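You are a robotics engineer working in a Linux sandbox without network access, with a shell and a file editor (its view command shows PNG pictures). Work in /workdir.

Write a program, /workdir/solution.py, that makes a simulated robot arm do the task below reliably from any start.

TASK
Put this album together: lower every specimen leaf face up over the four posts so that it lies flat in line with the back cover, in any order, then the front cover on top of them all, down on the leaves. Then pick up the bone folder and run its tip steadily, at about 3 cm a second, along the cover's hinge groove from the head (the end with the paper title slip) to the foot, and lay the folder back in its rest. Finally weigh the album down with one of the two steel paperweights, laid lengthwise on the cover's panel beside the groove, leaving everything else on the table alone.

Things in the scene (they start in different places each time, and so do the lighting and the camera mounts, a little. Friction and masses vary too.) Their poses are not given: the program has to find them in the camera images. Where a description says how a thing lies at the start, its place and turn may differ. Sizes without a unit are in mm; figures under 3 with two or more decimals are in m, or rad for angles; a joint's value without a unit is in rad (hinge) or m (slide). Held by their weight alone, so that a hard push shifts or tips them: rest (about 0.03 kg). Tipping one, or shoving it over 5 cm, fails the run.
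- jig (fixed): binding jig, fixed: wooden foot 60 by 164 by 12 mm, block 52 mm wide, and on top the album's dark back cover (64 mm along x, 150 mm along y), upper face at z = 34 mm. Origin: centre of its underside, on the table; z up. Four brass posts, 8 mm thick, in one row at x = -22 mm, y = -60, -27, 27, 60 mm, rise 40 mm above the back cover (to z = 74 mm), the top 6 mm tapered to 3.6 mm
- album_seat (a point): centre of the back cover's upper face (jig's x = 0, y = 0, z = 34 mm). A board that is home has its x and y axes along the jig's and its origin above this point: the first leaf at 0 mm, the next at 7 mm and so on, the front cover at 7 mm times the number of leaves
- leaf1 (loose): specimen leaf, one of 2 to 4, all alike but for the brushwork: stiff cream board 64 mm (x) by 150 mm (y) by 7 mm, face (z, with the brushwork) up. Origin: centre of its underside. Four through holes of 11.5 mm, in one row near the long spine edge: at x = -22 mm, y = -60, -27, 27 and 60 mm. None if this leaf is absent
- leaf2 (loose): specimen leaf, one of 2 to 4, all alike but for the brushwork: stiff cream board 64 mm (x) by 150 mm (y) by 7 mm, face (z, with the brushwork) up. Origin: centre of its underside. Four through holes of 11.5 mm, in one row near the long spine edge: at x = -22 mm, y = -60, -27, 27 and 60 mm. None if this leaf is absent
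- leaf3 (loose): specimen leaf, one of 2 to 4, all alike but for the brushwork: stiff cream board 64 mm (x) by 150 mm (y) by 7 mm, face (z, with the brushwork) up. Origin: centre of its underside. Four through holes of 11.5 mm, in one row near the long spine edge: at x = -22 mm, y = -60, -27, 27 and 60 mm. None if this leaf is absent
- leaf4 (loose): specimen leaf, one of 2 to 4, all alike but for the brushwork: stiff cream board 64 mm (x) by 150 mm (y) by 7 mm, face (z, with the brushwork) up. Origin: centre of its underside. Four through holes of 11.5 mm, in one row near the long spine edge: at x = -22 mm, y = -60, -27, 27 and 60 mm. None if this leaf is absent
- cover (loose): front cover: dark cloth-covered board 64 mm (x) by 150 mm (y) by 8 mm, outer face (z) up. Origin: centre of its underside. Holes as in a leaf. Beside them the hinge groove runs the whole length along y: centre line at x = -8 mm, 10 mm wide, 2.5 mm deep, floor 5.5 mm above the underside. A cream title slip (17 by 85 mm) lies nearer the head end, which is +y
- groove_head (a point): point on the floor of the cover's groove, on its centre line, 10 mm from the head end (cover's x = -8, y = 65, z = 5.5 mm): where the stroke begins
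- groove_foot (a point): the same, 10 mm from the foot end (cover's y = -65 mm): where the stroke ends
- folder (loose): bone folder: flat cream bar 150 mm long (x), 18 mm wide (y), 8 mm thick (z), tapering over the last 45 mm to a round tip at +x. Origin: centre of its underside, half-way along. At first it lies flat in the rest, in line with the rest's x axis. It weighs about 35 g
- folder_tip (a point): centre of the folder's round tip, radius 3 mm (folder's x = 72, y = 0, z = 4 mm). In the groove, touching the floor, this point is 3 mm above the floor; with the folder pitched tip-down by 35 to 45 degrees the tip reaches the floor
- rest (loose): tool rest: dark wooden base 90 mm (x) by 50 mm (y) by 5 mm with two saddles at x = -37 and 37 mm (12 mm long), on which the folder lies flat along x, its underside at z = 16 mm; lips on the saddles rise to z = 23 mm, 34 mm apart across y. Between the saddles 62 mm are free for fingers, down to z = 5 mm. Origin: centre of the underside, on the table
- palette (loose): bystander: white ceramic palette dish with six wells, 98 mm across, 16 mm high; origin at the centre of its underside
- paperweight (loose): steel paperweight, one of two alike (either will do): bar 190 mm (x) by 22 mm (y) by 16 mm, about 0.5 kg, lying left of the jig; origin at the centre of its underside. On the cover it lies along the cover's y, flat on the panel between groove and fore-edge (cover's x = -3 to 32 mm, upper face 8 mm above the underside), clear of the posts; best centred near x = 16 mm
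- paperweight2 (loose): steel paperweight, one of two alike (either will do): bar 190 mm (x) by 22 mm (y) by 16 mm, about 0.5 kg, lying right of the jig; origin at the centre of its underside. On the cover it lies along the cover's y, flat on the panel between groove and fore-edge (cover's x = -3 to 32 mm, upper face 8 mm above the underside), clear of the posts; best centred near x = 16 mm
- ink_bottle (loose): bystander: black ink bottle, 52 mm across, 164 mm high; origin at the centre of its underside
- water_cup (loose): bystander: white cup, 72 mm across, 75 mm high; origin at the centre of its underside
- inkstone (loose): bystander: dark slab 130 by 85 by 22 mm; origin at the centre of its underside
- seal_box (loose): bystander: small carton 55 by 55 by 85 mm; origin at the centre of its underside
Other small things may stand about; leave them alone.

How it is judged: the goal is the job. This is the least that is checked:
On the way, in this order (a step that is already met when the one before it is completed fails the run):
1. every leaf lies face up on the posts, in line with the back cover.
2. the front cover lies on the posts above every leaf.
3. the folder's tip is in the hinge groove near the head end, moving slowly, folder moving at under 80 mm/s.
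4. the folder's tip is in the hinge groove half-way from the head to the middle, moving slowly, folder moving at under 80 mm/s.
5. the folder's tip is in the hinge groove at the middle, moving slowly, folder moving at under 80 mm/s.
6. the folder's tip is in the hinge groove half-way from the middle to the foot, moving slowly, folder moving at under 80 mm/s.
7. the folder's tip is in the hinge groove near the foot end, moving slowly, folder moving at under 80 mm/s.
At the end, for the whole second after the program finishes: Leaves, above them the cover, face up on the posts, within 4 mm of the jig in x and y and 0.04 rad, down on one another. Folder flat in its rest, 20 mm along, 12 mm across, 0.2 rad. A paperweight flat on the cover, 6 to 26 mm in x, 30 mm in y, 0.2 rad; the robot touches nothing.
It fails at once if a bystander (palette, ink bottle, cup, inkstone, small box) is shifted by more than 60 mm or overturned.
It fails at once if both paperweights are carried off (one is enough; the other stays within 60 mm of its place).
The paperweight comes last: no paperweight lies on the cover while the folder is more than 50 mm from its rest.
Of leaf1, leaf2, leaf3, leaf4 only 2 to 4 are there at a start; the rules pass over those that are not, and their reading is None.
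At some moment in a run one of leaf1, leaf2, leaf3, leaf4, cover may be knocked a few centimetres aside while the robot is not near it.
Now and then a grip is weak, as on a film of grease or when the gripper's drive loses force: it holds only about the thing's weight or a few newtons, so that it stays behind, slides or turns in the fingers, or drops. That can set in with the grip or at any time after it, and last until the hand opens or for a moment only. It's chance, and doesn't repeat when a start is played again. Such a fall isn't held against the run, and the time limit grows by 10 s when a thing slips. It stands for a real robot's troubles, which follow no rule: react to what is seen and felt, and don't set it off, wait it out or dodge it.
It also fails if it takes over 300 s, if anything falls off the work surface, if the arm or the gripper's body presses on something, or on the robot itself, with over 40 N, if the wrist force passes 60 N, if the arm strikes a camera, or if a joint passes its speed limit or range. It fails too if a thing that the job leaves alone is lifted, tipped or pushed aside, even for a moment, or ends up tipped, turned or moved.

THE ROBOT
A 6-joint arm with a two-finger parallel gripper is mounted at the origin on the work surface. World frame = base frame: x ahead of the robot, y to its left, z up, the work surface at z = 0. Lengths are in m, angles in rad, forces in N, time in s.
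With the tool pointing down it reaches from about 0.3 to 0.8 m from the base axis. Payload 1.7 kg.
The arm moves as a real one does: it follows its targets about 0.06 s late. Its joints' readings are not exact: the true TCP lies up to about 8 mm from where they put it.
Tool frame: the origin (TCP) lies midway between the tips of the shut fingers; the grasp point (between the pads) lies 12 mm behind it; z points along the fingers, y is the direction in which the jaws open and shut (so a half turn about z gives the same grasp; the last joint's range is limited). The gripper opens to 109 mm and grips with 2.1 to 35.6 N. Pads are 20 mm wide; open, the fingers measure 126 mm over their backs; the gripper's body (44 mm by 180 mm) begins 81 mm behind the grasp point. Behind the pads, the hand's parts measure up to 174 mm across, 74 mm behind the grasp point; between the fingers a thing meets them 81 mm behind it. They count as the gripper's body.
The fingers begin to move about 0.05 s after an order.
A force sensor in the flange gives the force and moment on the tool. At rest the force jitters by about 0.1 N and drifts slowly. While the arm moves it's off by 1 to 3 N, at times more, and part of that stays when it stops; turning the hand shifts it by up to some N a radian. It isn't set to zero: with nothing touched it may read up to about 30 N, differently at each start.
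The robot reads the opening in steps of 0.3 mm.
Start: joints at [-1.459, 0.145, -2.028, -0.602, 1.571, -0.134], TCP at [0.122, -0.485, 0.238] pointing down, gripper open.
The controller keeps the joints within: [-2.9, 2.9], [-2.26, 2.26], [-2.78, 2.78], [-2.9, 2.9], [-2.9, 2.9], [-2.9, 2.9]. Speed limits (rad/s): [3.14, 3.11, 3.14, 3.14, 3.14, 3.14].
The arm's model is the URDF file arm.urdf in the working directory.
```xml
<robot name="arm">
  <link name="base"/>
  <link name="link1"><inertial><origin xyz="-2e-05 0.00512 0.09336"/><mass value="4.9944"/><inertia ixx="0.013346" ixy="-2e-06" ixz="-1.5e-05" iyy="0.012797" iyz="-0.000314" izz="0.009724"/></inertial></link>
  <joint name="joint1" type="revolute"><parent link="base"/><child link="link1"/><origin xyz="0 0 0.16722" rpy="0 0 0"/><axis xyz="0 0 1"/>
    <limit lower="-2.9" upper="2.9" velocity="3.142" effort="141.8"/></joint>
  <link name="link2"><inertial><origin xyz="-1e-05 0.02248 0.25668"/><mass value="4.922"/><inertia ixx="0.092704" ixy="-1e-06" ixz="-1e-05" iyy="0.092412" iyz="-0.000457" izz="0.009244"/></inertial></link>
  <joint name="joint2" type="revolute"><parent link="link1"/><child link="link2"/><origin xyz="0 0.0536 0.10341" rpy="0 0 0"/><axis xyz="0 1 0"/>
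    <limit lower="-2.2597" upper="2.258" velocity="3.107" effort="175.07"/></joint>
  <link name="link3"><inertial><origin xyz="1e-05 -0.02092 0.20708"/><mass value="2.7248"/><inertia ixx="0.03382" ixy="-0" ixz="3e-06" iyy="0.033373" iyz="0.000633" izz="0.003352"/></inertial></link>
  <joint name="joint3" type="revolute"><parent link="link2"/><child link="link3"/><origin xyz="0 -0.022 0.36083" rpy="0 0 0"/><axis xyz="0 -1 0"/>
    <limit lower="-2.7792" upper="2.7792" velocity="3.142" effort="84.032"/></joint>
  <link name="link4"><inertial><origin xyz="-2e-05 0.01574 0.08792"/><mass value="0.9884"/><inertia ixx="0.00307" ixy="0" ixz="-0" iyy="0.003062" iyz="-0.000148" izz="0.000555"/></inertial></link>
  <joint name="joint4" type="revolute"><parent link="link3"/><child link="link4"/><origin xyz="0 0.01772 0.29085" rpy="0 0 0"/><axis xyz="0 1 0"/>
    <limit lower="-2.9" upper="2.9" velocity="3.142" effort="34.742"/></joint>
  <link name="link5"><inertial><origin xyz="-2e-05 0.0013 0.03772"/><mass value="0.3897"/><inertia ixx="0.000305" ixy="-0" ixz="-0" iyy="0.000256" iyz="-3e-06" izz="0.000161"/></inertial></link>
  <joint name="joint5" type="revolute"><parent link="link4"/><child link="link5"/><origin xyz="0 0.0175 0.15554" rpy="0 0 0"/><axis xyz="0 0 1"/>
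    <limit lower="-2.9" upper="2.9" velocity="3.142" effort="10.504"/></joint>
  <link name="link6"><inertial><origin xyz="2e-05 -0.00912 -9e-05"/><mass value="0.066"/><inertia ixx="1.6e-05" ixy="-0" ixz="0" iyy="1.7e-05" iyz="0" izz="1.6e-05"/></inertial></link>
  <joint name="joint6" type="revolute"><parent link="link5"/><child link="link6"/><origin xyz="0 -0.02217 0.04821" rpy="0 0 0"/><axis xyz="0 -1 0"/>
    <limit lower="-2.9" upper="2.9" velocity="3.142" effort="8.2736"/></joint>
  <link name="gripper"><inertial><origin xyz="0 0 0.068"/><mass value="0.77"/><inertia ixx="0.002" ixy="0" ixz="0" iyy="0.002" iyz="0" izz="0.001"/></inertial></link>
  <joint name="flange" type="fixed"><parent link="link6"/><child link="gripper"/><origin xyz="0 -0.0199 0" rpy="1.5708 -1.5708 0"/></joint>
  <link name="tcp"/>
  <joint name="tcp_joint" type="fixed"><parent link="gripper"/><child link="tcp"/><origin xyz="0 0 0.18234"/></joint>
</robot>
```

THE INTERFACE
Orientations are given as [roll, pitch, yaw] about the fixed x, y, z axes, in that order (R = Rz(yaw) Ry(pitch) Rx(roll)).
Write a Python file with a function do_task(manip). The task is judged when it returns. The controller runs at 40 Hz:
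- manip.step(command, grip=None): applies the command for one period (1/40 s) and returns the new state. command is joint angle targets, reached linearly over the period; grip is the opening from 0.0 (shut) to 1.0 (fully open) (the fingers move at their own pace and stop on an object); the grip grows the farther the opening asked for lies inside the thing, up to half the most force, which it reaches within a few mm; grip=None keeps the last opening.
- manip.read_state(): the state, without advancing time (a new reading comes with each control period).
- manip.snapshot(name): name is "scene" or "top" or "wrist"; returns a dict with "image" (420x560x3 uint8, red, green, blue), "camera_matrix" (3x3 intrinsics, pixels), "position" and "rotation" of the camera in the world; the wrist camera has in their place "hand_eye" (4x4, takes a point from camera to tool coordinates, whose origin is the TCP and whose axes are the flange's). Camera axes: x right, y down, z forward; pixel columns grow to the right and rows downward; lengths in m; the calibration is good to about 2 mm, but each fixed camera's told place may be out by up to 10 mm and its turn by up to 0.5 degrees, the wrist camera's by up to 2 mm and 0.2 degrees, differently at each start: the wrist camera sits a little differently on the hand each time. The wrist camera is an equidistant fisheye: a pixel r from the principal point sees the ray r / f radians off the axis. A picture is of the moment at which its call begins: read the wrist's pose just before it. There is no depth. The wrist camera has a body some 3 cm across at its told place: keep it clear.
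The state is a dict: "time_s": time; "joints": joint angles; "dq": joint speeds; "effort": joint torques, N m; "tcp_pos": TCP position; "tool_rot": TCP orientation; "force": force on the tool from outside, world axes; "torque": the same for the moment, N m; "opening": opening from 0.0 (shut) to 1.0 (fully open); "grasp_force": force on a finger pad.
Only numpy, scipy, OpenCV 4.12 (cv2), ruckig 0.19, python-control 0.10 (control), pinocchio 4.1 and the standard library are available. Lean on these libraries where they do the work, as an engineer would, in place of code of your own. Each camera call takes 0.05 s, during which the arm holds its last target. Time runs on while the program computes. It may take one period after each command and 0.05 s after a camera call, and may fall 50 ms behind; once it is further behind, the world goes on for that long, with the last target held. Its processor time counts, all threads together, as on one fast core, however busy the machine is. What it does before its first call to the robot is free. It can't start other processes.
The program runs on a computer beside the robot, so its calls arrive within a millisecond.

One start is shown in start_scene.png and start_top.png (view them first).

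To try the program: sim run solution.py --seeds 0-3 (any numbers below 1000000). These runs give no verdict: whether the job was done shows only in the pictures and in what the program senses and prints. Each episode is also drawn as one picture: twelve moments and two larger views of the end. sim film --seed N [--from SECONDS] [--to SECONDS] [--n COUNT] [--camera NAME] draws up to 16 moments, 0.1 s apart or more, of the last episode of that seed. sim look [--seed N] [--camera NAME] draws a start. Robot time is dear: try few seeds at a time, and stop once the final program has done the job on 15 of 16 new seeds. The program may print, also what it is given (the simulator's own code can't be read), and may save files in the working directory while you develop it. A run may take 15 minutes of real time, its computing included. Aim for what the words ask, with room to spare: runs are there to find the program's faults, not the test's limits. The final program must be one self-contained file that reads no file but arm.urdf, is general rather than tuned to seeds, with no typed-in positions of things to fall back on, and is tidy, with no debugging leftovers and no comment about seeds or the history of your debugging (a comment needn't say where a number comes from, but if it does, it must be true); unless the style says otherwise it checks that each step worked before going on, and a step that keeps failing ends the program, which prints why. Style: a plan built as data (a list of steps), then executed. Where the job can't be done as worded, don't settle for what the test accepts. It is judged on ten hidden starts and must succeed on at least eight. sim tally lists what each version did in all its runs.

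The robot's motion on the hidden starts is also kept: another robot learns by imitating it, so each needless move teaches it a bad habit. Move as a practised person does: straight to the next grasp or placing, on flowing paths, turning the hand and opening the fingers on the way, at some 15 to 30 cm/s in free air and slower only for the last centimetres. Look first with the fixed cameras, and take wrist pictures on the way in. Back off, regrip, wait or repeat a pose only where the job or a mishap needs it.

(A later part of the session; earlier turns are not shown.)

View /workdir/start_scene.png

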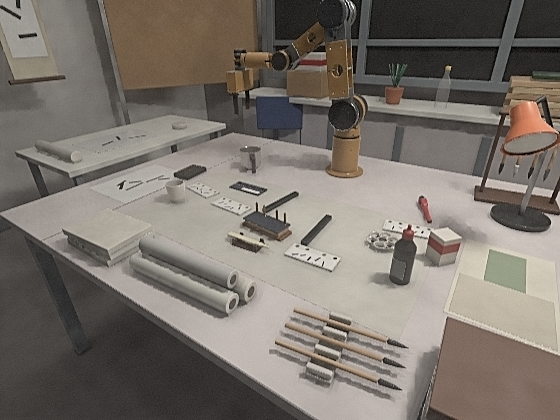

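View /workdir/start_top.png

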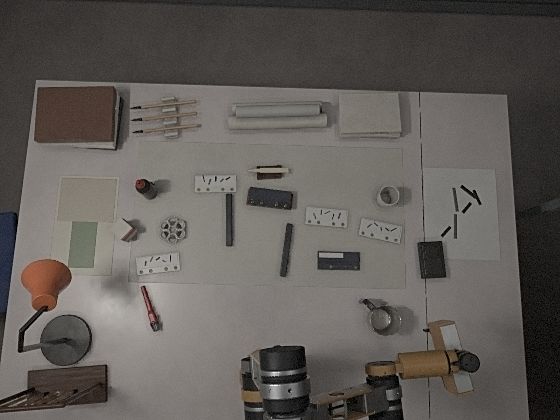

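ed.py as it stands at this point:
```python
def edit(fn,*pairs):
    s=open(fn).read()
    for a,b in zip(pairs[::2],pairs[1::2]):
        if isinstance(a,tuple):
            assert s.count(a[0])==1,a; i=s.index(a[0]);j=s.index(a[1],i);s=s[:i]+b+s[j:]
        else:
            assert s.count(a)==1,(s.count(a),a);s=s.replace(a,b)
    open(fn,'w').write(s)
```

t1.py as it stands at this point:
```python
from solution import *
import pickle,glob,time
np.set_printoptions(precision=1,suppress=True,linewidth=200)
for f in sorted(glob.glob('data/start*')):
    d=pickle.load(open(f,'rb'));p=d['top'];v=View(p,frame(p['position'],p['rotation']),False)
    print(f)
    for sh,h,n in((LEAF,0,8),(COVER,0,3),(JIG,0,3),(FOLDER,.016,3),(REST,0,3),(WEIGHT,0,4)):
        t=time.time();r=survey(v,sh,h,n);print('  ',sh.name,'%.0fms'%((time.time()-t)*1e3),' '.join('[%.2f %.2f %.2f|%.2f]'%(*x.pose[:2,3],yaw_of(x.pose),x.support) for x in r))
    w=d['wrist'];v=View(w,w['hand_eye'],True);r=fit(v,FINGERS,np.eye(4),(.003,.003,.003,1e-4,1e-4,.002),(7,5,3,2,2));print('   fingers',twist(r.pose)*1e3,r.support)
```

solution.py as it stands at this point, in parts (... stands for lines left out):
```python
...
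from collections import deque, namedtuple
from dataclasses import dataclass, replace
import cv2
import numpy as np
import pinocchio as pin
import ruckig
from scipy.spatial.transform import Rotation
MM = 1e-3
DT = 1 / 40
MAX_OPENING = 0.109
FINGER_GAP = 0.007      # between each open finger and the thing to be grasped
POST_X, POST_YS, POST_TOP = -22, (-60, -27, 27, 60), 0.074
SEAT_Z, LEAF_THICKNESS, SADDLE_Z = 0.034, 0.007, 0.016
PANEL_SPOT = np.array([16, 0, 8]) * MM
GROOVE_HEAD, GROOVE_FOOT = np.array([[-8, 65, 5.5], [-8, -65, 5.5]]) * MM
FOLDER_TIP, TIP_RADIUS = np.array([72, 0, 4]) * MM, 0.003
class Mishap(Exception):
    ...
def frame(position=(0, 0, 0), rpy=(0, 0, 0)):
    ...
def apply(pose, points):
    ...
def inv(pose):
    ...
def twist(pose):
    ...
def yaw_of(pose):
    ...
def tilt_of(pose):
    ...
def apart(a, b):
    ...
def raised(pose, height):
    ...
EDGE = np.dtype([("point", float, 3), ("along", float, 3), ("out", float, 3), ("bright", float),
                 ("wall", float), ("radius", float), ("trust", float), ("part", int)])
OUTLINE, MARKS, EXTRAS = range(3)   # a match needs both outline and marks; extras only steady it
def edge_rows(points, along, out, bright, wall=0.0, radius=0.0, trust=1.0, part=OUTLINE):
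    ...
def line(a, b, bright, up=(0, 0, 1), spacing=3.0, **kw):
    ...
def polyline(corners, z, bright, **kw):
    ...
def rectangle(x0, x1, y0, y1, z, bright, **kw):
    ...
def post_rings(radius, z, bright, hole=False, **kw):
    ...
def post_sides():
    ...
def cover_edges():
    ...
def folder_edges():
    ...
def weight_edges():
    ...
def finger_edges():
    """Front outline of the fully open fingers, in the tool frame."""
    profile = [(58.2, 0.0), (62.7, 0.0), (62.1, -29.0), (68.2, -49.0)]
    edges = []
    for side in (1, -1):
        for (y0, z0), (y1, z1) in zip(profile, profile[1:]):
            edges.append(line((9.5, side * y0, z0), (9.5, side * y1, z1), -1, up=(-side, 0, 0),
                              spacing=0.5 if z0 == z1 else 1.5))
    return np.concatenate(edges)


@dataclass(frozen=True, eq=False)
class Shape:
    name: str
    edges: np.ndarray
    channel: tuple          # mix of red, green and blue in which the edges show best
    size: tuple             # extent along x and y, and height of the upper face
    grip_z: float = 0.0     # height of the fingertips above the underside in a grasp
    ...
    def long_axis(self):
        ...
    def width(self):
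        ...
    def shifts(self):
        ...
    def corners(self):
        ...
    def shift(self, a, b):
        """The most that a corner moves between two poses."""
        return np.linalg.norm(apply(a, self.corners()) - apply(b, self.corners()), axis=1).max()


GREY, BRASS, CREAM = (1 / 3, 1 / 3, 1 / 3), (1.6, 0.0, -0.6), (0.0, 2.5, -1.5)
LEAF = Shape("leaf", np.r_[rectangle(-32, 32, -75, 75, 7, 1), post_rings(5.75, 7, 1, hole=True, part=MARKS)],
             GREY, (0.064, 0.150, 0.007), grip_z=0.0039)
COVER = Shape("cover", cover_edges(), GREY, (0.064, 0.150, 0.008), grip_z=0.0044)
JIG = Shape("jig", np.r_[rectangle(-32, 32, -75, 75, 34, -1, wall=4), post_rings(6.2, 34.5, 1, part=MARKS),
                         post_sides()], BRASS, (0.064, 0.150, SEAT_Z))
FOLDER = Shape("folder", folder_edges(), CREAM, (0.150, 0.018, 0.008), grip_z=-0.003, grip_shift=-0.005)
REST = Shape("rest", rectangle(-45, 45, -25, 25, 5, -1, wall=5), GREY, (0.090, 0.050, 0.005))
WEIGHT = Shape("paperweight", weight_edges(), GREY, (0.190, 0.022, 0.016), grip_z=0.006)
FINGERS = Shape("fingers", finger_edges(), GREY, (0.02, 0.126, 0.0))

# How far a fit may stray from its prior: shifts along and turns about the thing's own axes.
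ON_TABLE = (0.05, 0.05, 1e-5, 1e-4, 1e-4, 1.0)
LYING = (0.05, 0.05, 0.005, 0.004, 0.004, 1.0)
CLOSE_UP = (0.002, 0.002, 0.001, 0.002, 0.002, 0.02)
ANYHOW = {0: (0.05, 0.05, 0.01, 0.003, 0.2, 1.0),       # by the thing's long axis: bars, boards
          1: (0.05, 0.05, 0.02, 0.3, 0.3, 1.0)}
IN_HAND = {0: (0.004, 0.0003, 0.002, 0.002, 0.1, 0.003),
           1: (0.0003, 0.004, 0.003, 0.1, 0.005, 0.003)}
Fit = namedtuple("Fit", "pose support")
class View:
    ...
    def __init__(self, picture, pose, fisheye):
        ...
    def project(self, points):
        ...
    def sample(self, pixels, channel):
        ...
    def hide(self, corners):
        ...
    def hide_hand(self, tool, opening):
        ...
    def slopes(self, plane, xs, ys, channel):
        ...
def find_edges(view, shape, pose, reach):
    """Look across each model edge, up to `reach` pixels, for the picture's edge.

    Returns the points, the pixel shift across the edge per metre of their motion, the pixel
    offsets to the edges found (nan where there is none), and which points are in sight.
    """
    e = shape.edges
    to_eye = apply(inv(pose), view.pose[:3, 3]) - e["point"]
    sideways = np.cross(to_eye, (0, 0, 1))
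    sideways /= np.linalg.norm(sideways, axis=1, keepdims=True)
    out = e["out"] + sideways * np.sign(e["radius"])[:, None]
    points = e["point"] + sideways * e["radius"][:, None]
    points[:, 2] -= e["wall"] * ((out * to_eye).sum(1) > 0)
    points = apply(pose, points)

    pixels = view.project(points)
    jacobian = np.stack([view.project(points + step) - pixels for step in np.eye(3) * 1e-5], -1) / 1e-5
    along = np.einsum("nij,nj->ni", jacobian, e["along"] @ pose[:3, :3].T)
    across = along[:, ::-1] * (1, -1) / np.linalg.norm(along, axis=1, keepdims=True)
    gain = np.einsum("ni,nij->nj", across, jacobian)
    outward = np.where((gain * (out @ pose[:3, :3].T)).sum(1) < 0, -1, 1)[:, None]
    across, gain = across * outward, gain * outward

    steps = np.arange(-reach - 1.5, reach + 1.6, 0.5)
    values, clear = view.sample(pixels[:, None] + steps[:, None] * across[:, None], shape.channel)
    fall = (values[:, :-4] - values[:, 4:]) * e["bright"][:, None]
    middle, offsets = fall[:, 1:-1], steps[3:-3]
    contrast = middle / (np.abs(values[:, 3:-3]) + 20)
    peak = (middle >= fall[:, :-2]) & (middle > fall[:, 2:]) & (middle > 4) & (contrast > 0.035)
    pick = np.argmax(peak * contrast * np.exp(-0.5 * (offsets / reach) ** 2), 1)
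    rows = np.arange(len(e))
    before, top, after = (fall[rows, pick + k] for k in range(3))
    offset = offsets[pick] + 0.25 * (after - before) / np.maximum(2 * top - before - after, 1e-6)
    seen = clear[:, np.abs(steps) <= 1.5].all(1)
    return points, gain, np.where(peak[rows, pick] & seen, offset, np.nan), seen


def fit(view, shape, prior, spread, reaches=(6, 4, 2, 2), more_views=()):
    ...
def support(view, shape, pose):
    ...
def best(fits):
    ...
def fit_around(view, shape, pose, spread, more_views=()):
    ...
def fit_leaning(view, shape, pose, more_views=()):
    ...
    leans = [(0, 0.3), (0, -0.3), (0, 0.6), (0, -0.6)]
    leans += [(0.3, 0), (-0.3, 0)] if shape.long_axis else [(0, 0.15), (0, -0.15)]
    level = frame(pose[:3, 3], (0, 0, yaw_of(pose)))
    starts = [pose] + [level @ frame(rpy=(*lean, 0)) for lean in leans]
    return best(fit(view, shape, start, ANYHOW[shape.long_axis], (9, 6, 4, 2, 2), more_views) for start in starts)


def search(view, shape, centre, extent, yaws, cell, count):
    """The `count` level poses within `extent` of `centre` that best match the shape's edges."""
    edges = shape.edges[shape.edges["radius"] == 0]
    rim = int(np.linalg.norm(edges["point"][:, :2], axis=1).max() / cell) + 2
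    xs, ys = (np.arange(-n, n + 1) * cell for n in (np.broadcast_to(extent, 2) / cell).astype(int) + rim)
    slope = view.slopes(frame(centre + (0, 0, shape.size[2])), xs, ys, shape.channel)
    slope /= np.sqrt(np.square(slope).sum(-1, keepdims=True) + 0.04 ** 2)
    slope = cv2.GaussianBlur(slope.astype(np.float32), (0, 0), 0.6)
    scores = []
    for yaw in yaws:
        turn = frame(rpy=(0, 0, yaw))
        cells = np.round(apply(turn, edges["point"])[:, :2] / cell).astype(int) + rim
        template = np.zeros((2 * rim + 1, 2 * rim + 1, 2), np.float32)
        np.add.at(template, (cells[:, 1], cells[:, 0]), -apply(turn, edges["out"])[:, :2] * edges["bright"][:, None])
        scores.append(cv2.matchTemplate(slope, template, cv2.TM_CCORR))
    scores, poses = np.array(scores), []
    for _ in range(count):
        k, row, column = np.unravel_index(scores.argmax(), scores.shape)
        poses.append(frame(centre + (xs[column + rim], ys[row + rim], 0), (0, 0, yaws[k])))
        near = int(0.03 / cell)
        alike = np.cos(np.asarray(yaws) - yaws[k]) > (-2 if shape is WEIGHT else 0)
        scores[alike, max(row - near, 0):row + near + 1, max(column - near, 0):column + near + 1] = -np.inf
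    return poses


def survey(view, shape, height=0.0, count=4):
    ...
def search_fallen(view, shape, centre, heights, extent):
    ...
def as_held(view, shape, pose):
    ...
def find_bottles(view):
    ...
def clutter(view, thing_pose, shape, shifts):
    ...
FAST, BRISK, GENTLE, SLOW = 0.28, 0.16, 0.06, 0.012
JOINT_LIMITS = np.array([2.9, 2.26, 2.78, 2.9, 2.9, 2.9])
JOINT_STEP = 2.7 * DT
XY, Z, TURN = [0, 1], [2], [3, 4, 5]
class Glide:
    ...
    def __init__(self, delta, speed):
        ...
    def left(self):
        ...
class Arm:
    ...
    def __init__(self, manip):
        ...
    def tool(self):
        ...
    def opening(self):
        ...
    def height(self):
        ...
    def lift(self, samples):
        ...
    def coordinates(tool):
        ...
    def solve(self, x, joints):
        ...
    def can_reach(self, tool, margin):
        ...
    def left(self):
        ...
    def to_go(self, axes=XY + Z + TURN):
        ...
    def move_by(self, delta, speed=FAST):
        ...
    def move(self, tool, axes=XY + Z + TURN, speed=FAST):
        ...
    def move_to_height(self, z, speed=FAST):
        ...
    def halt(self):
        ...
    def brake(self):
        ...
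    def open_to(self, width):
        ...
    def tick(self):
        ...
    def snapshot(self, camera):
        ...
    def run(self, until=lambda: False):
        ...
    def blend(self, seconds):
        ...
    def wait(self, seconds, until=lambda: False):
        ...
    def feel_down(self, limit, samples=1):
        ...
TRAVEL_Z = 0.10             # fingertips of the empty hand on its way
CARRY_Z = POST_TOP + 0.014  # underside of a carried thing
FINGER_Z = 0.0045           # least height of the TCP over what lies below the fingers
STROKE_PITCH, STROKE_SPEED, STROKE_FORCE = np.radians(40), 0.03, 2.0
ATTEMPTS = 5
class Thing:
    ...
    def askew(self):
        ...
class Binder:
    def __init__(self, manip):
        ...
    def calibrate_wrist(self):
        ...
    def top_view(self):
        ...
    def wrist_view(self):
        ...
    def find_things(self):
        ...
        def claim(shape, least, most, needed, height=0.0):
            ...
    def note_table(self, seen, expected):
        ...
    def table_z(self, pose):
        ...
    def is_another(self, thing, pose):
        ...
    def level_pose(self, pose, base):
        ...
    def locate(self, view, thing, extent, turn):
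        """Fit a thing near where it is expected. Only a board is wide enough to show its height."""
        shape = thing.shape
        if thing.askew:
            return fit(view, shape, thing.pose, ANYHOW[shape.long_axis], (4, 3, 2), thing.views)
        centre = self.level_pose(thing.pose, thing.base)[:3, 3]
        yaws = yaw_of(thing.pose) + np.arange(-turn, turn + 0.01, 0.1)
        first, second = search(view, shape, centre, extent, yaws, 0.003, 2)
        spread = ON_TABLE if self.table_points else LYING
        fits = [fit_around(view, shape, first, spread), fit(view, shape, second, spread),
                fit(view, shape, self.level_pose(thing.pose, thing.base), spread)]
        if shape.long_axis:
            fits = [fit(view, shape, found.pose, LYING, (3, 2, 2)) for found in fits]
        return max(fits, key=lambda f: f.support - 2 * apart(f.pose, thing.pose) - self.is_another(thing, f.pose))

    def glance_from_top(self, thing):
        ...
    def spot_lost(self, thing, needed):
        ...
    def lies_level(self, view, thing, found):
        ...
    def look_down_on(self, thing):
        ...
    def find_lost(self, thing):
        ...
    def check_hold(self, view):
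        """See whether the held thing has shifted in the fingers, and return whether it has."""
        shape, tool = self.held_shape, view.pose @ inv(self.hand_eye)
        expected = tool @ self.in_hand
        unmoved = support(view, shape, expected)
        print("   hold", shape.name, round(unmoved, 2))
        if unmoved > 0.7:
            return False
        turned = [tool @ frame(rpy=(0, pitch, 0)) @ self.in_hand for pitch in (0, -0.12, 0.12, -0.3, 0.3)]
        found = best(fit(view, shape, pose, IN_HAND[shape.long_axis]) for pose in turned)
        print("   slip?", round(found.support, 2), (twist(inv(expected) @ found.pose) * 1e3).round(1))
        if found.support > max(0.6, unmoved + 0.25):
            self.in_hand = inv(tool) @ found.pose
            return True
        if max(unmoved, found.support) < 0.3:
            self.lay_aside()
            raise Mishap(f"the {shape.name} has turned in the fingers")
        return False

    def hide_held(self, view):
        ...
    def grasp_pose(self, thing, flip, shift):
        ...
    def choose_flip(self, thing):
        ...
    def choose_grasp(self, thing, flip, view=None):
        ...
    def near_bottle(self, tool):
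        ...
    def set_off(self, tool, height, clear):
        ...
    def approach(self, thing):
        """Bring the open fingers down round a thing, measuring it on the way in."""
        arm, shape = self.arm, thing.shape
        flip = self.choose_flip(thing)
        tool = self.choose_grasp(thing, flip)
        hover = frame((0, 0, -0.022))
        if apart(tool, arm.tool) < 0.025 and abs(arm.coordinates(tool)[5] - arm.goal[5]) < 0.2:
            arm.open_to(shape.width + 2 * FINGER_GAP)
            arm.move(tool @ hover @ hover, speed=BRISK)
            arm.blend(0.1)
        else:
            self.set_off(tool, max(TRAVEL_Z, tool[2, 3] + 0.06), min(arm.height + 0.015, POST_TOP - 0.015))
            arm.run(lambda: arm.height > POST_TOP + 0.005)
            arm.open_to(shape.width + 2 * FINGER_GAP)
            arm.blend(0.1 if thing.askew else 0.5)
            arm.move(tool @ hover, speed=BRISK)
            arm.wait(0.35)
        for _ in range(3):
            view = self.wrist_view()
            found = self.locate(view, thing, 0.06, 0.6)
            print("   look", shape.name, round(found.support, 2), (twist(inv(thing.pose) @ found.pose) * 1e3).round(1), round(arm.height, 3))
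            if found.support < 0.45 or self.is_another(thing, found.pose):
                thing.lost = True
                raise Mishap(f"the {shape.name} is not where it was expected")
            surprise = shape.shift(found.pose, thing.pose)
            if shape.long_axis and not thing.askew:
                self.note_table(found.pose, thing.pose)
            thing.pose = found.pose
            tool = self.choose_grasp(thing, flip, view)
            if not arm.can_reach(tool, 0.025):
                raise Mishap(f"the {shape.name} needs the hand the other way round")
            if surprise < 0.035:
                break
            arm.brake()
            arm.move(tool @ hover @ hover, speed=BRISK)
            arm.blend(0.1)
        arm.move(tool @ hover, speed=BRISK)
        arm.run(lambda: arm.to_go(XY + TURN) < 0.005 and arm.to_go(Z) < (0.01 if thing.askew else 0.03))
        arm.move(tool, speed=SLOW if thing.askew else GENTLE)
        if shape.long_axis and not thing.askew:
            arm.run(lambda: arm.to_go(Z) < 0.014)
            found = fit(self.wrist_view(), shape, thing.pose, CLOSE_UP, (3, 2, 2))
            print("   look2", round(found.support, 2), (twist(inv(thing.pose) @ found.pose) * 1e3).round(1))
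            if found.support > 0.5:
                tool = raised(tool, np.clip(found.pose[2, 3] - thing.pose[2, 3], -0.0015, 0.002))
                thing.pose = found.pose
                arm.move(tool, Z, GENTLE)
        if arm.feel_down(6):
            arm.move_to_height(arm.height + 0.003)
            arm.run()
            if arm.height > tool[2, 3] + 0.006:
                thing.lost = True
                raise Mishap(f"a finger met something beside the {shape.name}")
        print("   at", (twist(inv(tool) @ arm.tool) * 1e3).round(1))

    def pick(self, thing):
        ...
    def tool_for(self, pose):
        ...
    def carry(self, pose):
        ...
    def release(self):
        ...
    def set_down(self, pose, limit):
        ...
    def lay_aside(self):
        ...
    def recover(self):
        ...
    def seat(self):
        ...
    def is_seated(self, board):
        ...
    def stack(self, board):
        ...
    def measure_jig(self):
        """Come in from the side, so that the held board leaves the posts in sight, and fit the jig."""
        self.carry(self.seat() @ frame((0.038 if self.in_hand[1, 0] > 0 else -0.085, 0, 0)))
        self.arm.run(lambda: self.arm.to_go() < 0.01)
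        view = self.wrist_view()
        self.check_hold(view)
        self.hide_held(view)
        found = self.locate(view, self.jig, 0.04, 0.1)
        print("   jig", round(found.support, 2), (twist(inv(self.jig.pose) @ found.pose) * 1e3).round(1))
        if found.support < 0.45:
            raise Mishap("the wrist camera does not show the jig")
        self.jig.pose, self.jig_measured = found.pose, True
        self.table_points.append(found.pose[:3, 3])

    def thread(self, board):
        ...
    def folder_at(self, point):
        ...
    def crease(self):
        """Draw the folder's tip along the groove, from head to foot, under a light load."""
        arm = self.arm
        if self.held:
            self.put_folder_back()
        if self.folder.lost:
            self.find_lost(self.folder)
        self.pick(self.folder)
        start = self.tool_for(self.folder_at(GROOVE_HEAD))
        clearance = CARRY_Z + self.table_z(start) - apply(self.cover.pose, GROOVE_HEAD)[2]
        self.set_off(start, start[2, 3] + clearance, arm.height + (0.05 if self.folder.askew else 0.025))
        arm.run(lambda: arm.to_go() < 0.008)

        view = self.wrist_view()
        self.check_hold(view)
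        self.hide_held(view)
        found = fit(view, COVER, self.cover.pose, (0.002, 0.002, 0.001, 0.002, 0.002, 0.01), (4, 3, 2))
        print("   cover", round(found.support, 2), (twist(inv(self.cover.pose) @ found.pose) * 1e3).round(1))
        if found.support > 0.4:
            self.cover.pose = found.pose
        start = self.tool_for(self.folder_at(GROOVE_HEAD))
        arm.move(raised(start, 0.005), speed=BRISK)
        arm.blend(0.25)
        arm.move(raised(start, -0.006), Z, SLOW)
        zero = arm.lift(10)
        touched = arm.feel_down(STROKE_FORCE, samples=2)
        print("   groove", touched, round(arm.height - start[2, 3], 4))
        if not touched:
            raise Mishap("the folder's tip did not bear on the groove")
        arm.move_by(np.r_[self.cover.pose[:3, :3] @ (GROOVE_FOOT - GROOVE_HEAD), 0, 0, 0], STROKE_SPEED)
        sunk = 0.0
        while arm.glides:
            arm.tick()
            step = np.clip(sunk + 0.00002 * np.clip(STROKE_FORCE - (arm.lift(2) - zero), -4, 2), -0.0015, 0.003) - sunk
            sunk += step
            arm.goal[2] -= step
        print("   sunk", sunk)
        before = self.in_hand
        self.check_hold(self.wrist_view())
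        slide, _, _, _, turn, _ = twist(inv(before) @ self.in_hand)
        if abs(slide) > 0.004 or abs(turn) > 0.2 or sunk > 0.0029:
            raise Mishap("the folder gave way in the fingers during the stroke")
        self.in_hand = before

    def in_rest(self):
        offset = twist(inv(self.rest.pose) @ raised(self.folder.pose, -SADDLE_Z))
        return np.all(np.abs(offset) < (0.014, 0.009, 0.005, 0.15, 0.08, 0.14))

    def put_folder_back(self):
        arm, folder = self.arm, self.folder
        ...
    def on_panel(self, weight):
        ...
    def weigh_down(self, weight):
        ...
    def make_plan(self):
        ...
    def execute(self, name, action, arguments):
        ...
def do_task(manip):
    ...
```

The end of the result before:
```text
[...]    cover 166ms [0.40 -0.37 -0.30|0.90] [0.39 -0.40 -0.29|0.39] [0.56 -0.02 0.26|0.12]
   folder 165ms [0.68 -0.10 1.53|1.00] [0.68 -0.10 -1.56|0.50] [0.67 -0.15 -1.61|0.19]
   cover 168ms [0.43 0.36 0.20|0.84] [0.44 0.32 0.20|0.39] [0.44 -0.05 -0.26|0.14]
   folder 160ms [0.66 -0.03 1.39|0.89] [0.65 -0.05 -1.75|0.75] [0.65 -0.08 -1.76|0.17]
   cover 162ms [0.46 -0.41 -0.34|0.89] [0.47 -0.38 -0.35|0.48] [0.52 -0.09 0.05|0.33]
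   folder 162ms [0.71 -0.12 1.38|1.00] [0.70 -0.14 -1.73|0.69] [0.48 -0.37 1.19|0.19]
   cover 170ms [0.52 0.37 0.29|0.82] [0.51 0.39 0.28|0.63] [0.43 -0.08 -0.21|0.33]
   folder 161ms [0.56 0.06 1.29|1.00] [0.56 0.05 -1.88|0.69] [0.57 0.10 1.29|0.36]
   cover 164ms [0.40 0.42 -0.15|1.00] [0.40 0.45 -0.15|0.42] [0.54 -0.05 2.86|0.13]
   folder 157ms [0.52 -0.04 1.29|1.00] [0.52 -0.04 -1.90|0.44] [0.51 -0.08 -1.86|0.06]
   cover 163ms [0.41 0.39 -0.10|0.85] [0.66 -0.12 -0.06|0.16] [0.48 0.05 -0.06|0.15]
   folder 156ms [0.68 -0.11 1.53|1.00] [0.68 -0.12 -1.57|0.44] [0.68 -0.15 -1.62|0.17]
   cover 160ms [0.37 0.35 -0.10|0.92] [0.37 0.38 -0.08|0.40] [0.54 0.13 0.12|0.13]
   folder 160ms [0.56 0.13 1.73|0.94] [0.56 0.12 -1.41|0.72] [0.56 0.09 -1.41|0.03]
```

```bash
cd /workdir; cat > t7.py <<'E'
import solution as S,dbg,cv2,numpy as np,glob
from solution import *
log,pics,view=dbg.load(S,'2415');v=view(27);c=np.array(pics[28]['state']['tcp_pos'])-[0,0,.006];y=pics[28]['state']['tool_rot'][2];ims=[]
for d in (0,.03,.06):
    p=search(v,WEIGHT,c,.06,y+d+np.arange(-.6,.61,.1),.003,1)[0];r=fit_around(v,WEIGHT,p,ON_TABLE);ims.append(dbg.draw(S,v,WEIGHT,r.pose,4)[360:1360,1000:1500])
cv2.imwrite('pics/a.png',np.hstack(ims))
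E
python3 t7.py
```

View /workdir/pics/a.png

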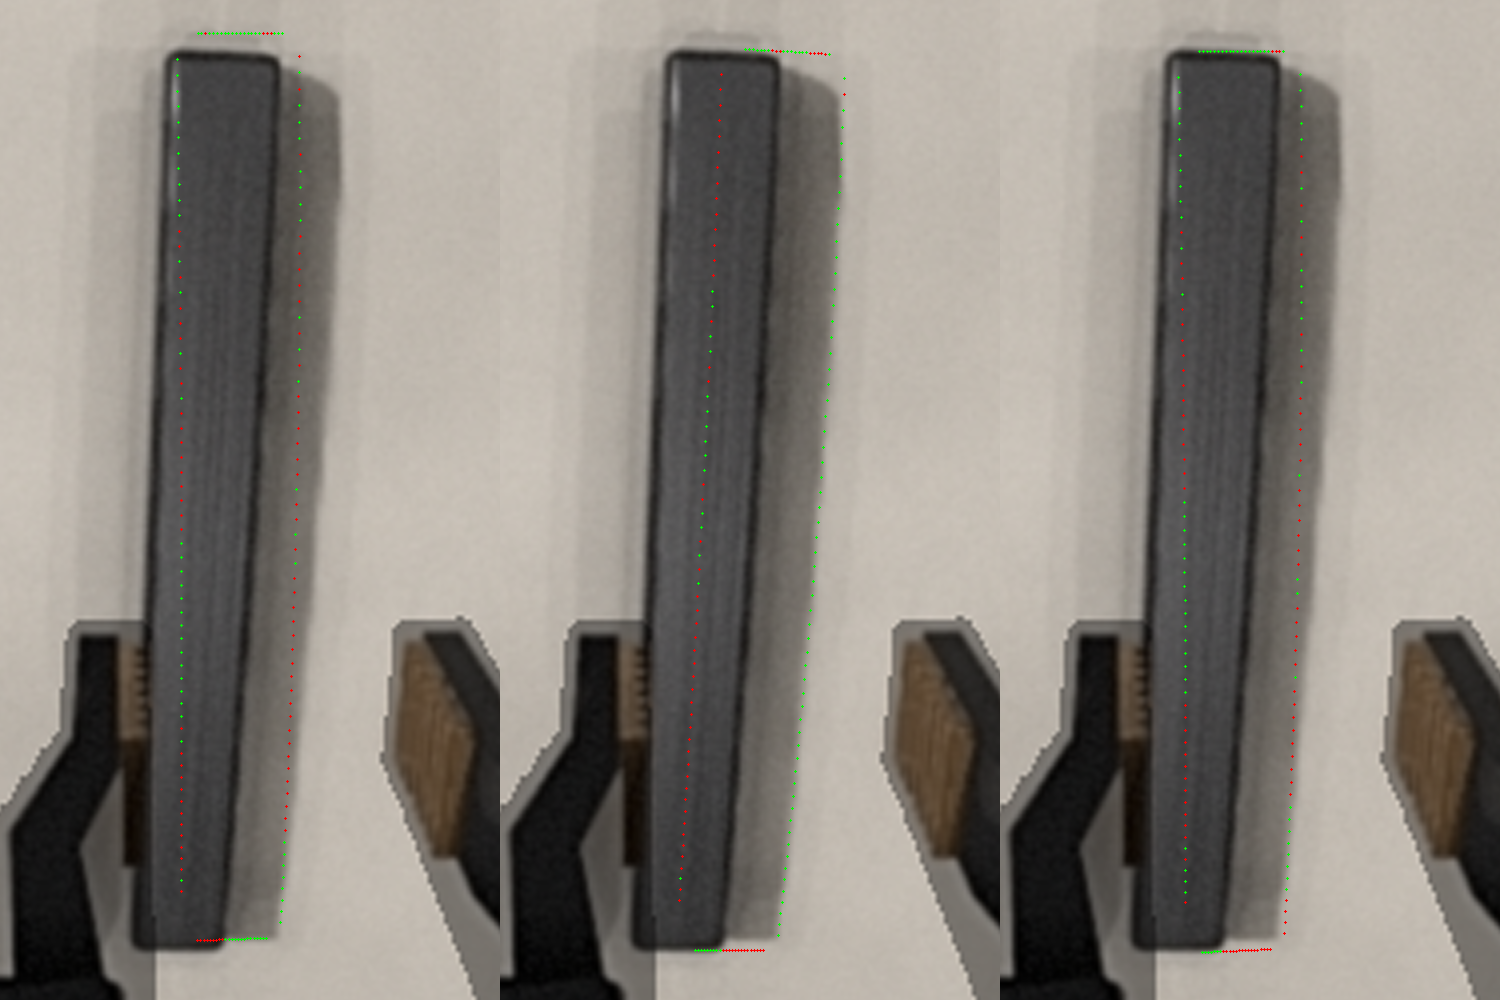

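```bash
cd /workdir; python3 - <<'E'
from ed import edit
edit('solution.py',
('    grip_z: float','\n    @property'),'''    contrast: float = 0.035  # least relative change in brightness that counts as an edge
    grip_z: float = 0.0     # height of the TCP above the underside in a grasp
    grip_shift: float = 0.0  # grasp point along the long axis
''',
'(0.064, 0.150, 0.008), grip_z','(0.064, 0.150, 0.008), 0.12, grip_z',
'BRASS, (0.064, 0.150, SEAT_Z))','BRASS, (0.064, 0.150, SEAT_Z), 0.12)',
'(0.090, 0.050, 0.005))','(0.090, 0.050, 0.005), 0.15)',
'(0.190, 0.022, 0.016), grip_z','(0.190, 0.022, 0.016), 0.18, grip_z',
'(contrast > 0.035)','(contrast > shape.contrast)',
'+ 0.04 ** 2)','+ shape.contrast ** 2)',
'yaws, cell, count):','yaws, cell, count, spacing=0.03):','near = int(0.03 / cell)','near = int(spacing / cell)',
('        first, second = search','        if shape.long_axis:\n            fits'),'''        first, *others = search(view, shape, centre, extent, yaws, 0.003, 4, spacing=0.006)
        spread = ON_TABLE if self.table_points else LYING
        fits = [fit_around(view, shape, first, spread)]
        fits += [fit(view, shape, pose, spread) for pose in (*others, self.level_pose(thing.pose, thing.base))]
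''',
'''        if found.support > max(0.6, unmoved + 0.25):
''','''        if found.support > max(0.6, unmoved + 0.25):
            slide, _, _, _, turn, _ = np.abs(twist(inv(expected) @ found.pose))
            if self.held is self.folder and slide < 0.003 and turn < 0.25:
                return False    # a small turn of the folder moves it along the line of sight
''',
'''        self.check_hold(view)
        self.hide_held(view)
        found = fit(view, COVER''','''        if self.check_hold(view):
            raise Mishap("the folder has shifted in the fingers")
        self.hide_held(view)
        found = fit(view, COVER''',
('        before = self.in_hand','    def in_rest'),'''        if self.check_hold(self.wrist_view()) or sunk > 0.0029:
            raise Mishap("the folder gave way in the fingers during the stroke")

''',
'raised(start, -0.006)','raised(start, -0.007)',
'''            if found.support < 0.45 or self.is''','''            if found.support < 0.5 or self.is''',
'if surprise < 0.035:','if surprise < 0.035 and found.support > 0.7:',
)
E
cat > t8.py <<'E'
import solution as S,dbg,cv2,numpy as np,glob,time,sys
from solution import *
np.set_printoptions(precision=1,suppress=True,linewidth=200)
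rg=np.random.default_rng(0)
for f in sorted(glob.glob('data/run_*')):
    tag=f[9:13];log,pics,view=dbg.load(S,tag);W=[i for i,p in enumerate(pics) if p['name']=='wrist']
    for sh,o,oh in ((WEIGHT,.33,.2),(FOLDER,.293,.163),(COVER,.716,.585)):
      for i in W:
        s=pics[i]['state']
        if abs(s['opening']-o)>.01 or not .06<s['tcp_pos'][2]<.11:continue
        nx=[j for j in W if j>i and abs(pics[j]['state']['opening']-oh)<.01]
        if not nx:continue
        T=view(nx[0]).tool@inv(frame(rpy=(0,0,sh.long_axis*np.pi/2))@frame((sh.grip_shift,0,sh.grip_z),(np.pi,0,0)));v=view(i)
        if sh is COVER and v.sample(v.project(apply(T,np.array([[[0,-.04,.008]]]))),GREY)[0][0,0]>100:continue
        b=Binder.__new__(Binder);b.table_points=[T[:3,3]];out=[]
        for k in range(4):
            th=Thing(sh,T@frame((*rg.uniform(-.015,.015,2),0),(0,0,rg.uniform(-.08,.08))));t=time.time();r=b.locate(v,th,.06,.6);out.append('%.2f %s'%(r.support,(twist(inv(T)@r.pose)*1e3)[[0,1,2,5]]))
        print(tag,sh.name,'%.0fms'%((time.time()-t)*1e3),*out)
E
export OPENBLAS_NUM_THREADS=1; python3 t8.py;  python3 t1.py | grep -E "cover|paper|jig"
```

```text
1944 paperweight 41ms 0.50 [-2.7  1.5  0.   1.6] 0.50 [-2.7  1.5  0.   1.4] 0.50 [-2.7  1.5  0.   1.2] 0.50 [-2.7  1.5  0.   1.2]
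1944 folder 38ms 1.00 [2.6 1.7 0.  4.8] 1.00 [2.7 1.7 0.  4.9] 1.00 [2.6 1.7 0.  5. ] 0.94 [1.1 1.7 0.  5. ]
1944 cover 61ms 0.19 [ 4.  -1.7  0.8  1.5] 0.19 [ 4.  -1.7  0.9  2.1] 0.19 [ 4.  -1.6  0.9  2.4] 0.19 [ 4.  -1.7  0.8  1.7]
1944 cover 59ms 1.00 [-2.3  0.7  1.3 -0.2] 1.00 [-2.3  0.7  1.3 -0.3] 1.00 [-2.3  0.7  1.3 -0.2] 1.00 [-2.3  0.7  1.3 -0.2]
2415 paperweight 41ms 1.00 [  0.4   7.4   0.  -86.9] 1.00 [  0.4   7.4   0.  -86.4] 1.00 [  0.4   7.5   0.  -85.7] 1.00 [  0.4   7.4   0.  -86.4]
2415 folder 40ms 0.96 [-0.6 -0.1 -0.  -0.7] 0.96 [-0.6 -0.1 -0.  -0.7] 0.96 [-0.6 -0.1 -0.  -0.6] 0.96 [-0.6 -0.1 -0.  -0.7]
2415 cover 60ms 0.88 [ 0.2 -0.5 -2.2 -0.1] 0.88 [ 0.2 -0.5 -2.2 -0.1] 0.88 [ 0.2 -0.5 -2.2 -0.2] 0.88 [ 0.2 -0.5 -2.2 -0.2]
6176 paperweight 41ms 1.00 [ 0.2 -0.   0.   0.3] 1.00 [ 0.2 -0.   0.   0.3] 1.00 [ 0.2 -0.   0.   0.3] 1.00 [ 0.2 -0.   0.   0.3]
6176 folder 39ms 0.92 [-0.6 -0.1  0.  -0.4] 0.92 [-0.6 -0.1  0.  -0.4] 0.92 [-0.6 -0.1  0.  -0.4] 0.92 [-0.6 -0.1  0.  -0.4]
6176 cover 60ms 0.85 [ 0.1 -0.5 -2.2 -0.9] 0.85 [ 0.1 -0.5 -2.1 -0.9] 0.85 [ 0.1 -0.5 -2.1 -0.9] 0.85 [ 0.1 -0.5 -2.1 -0.9]
6772 paperweight 40ms 1.00 [ 0.2 -0.3  0.  -3.8] 1.00 [ 0.2 -0.3  0.  -3.3] 0.55 [  0.1  -1.9   0.  -33.5] 1.00 [ 0.2 -0.2  0.  -1.9]
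6772 folder 40ms 0.90 [ 0.2 -0.1  0.  -1. ] 0.90 [-0.2 -0.1  0.   0. ] 0.90 [-0.2 -0.1  0.  -0.5] 0.91 [-0.3 -0.1  0.  -0.5]
6772 cover 60ms 0.58 [ 0.3 -0.4 -2.2  0.5] 0.58 [ 0.3 -0.4 -2.2  0.5] 0.58 [ 0.3 -0.4 -2.2  0.5] 0.58 [ 0.3 -0.4 -2.2  0.6]
7413 folder 38ms 1.00 [-0.2  0.   0.   0.4] 1.00 [-0.2  0.   0.   0.4] 1.00 [-0.2  0.   0.   0.4] 1.00 [-0.2  0.   0.   0.3]
7413 cover 59ms 0.95 [-0.1 -0.2  0.3  0.3] 0.95 [-0.1 -0.2  0.3  0.3] 0.95 [-0.1 -0.2  0.3  0.3] 0.95 [-0.1 -0.2  0.3  0.2]
7715 paperweight 40ms 1.00 [ 0.1 -0.   0.   0.6] 1.00 [ 0.1 -0.   0.   0.6] 1.00 [ 0.1 -0.   0.   0.6] 1.00 [ 0.1 -0.   0.   0.6]
7715 folder 39ms 1.00 [-0.1 -0.1  0.  -3.7] 1.00 [-0.1 -0.1  0.  -3.7] 1.00 [-0.1 -0.1  0.  -3.8] 1.00 [-0.1 -0.1  0.  -3.8]
7715 folder 38ms 0.89 [  0.5   1.   -0.1 -14.1] 0.61 [  4.9   0.9  -0.5 -15. ] 0.61 [  4.9   0.9  -0.5 -15. ] 0.89 [  0.5   1.   -0.1 -14.1]
7715 cover 58ms 0.09 [ 4.7  5.3 -3.2  1.1] 0.11 [ 4.3 10.3 -1.2  1.3] 0.13 [-55.6 -21.   -1.2 473. ] 0.11 [  4.4 -10.6  -1.7   0.7]
7715 cover 59ms 1.00 [ 0.3 -0.4 -2.1 -1.1] 1.00 [ 0.3 -0.4 -2.1 -1.1] 0.99 [ 0.3 -0.3 -2.  -1.1] 1.00 [ 0.3 -0.4 -2.1 -1.1]
   cover 159ms [0.46 0.37 0.06|0.94] [0.67 0.15 -3.08|0.06] [0.49 0.09 -0.30|0.00]
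   jig 162ms [0.48 0.08 -0.30|0.80] [0.46 0.36 0.04|0.80] [0.46 0.37 -3.08|0.20]
   paperweight 96ms [0.47 -0.05 0.02|0.93] [0.40 0.21 0.32|0.69] [0.23 0.40 0.51|0.24] [0.44 -0.05 0.02|0.00]
   cover 156ms [0.40 -0.37 -0.30|0.90] [0.39 -0.40 -0.29|0.37] [0.56 -0.01 0.27|0.01]
   jig 156ms [0.55 -0.01 0.27|0.62] [0.40 -0.37 -0.30|0.59] [0.39 -0.37 2.84|0.23]
   paperweight 95ms [0.45 0.14 0.09|0.97] [0.61 -0.20 0.10|0.96] [0.66 -0.11 1.53|0.50] [0.66 -0.15 1.53|0.50]
   cover 160ms [0.43 0.36 0.20|0.84] [0.44 0.32 0.21|0.38] [0.44 -0.05 -0.26|0.00]
   jig 157ms [0.43 0.35 0.18|0.89] [0.43 -0.05 -0.26|0.80] [0.43 0.35 -2.95|0.24]
   paperweight 95ms [0.48 0.19 0.14|1.00] [0.42 -0.21 0.05|1.00] [0.50 0.19 0.14|0.02] [0.44 0.19 0.14|0.00]
   cover 156ms [0.46 -0.41 -0.34|0.89] [0.47 -0.38 -0.35|0.47] [0.68 -0.16 -0.18|0.05]
   jig 157ms [0.45 -0.40 -0.35|0.98] [0.52 -0.09 0.05|0.66] [0.45 -0.40 2.80|0.20]
   paperweight 94ms [0.51 0.13 0.10|1.00] [0.49 -0.29 2.94|0.98] [0.68 -0.17 1.39|0.64] [0.52 -0.30 2.94|0.02]
   cover 159ms [0.52 0.37 0.29|0.83] [0.51 0.40 0.28|0.40] [0.44 -0.05 -0.24|0.00]
   jig 156ms [0.44 -0.05 -0.24|0.77] [0.51 0.36 0.27|0.74] [0.43 -0.08 -0.25|0.42]
   paperweight 93ms [0.58 -0.12 -0.03|0.95] [0.60 0.25 0.29|0.87] [0.61 -0.12 -0.03|0.00] [0.56 0.24 0.28|0.00]
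   cover 157ms [0.40 0.42 -0.15|1.00] [0.40 0.45 -0.15|0.38] [0.43 -0.01 -0.14|0.00]
   jig 158ms [0.43 -0.01 -0.13|0.72] [0.40 0.41 -0.15|0.57] [0.40 0.41 3.00|0.21]
   paperweight 97ms [0.44 -0.15 0.01|1.00] [0.44 0.28 0.48|0.90] [0.53 -0.08 1.24|0.25] [0.47 -0.15 0.01|0.00]
   cover 157ms [0.41 0.39 -0.10|0.85] [0.41 0.36 -0.09|0.39] [0.48 0.05 -0.07|0.00]
   jig 160ms [0.41 0.38 -0.11|0.93] [0.48 0.05 -0.07|0.89] [0.41 0.38 3.04|0.25]
   paperweight 96ms [0.49 -0.08 3.04|1.00] [0.53 0.25 0.10|0.67] [0.50 0.25 0.10|0.00] [0.57 0.25 0.10|0.00]
   cover 164ms [0.37 0.35 -0.10|0.92] [0.48 0.12 -1.57|0.27] [0.55 0.09 0.16|0.04]
   jig 159ms [0.42 0.08 -0.15|0.72] [0.37 0.34 -0.12|0.53] [0.36 0.34 3.04|0.19]
   paperweight 95ms [0.56 0.28 -0.00|1.00] [0.58 -0.07 0.06|1.00] [0.54 0.15 1.71|0.50] [0.53 0.28 0.00|0.00]
```

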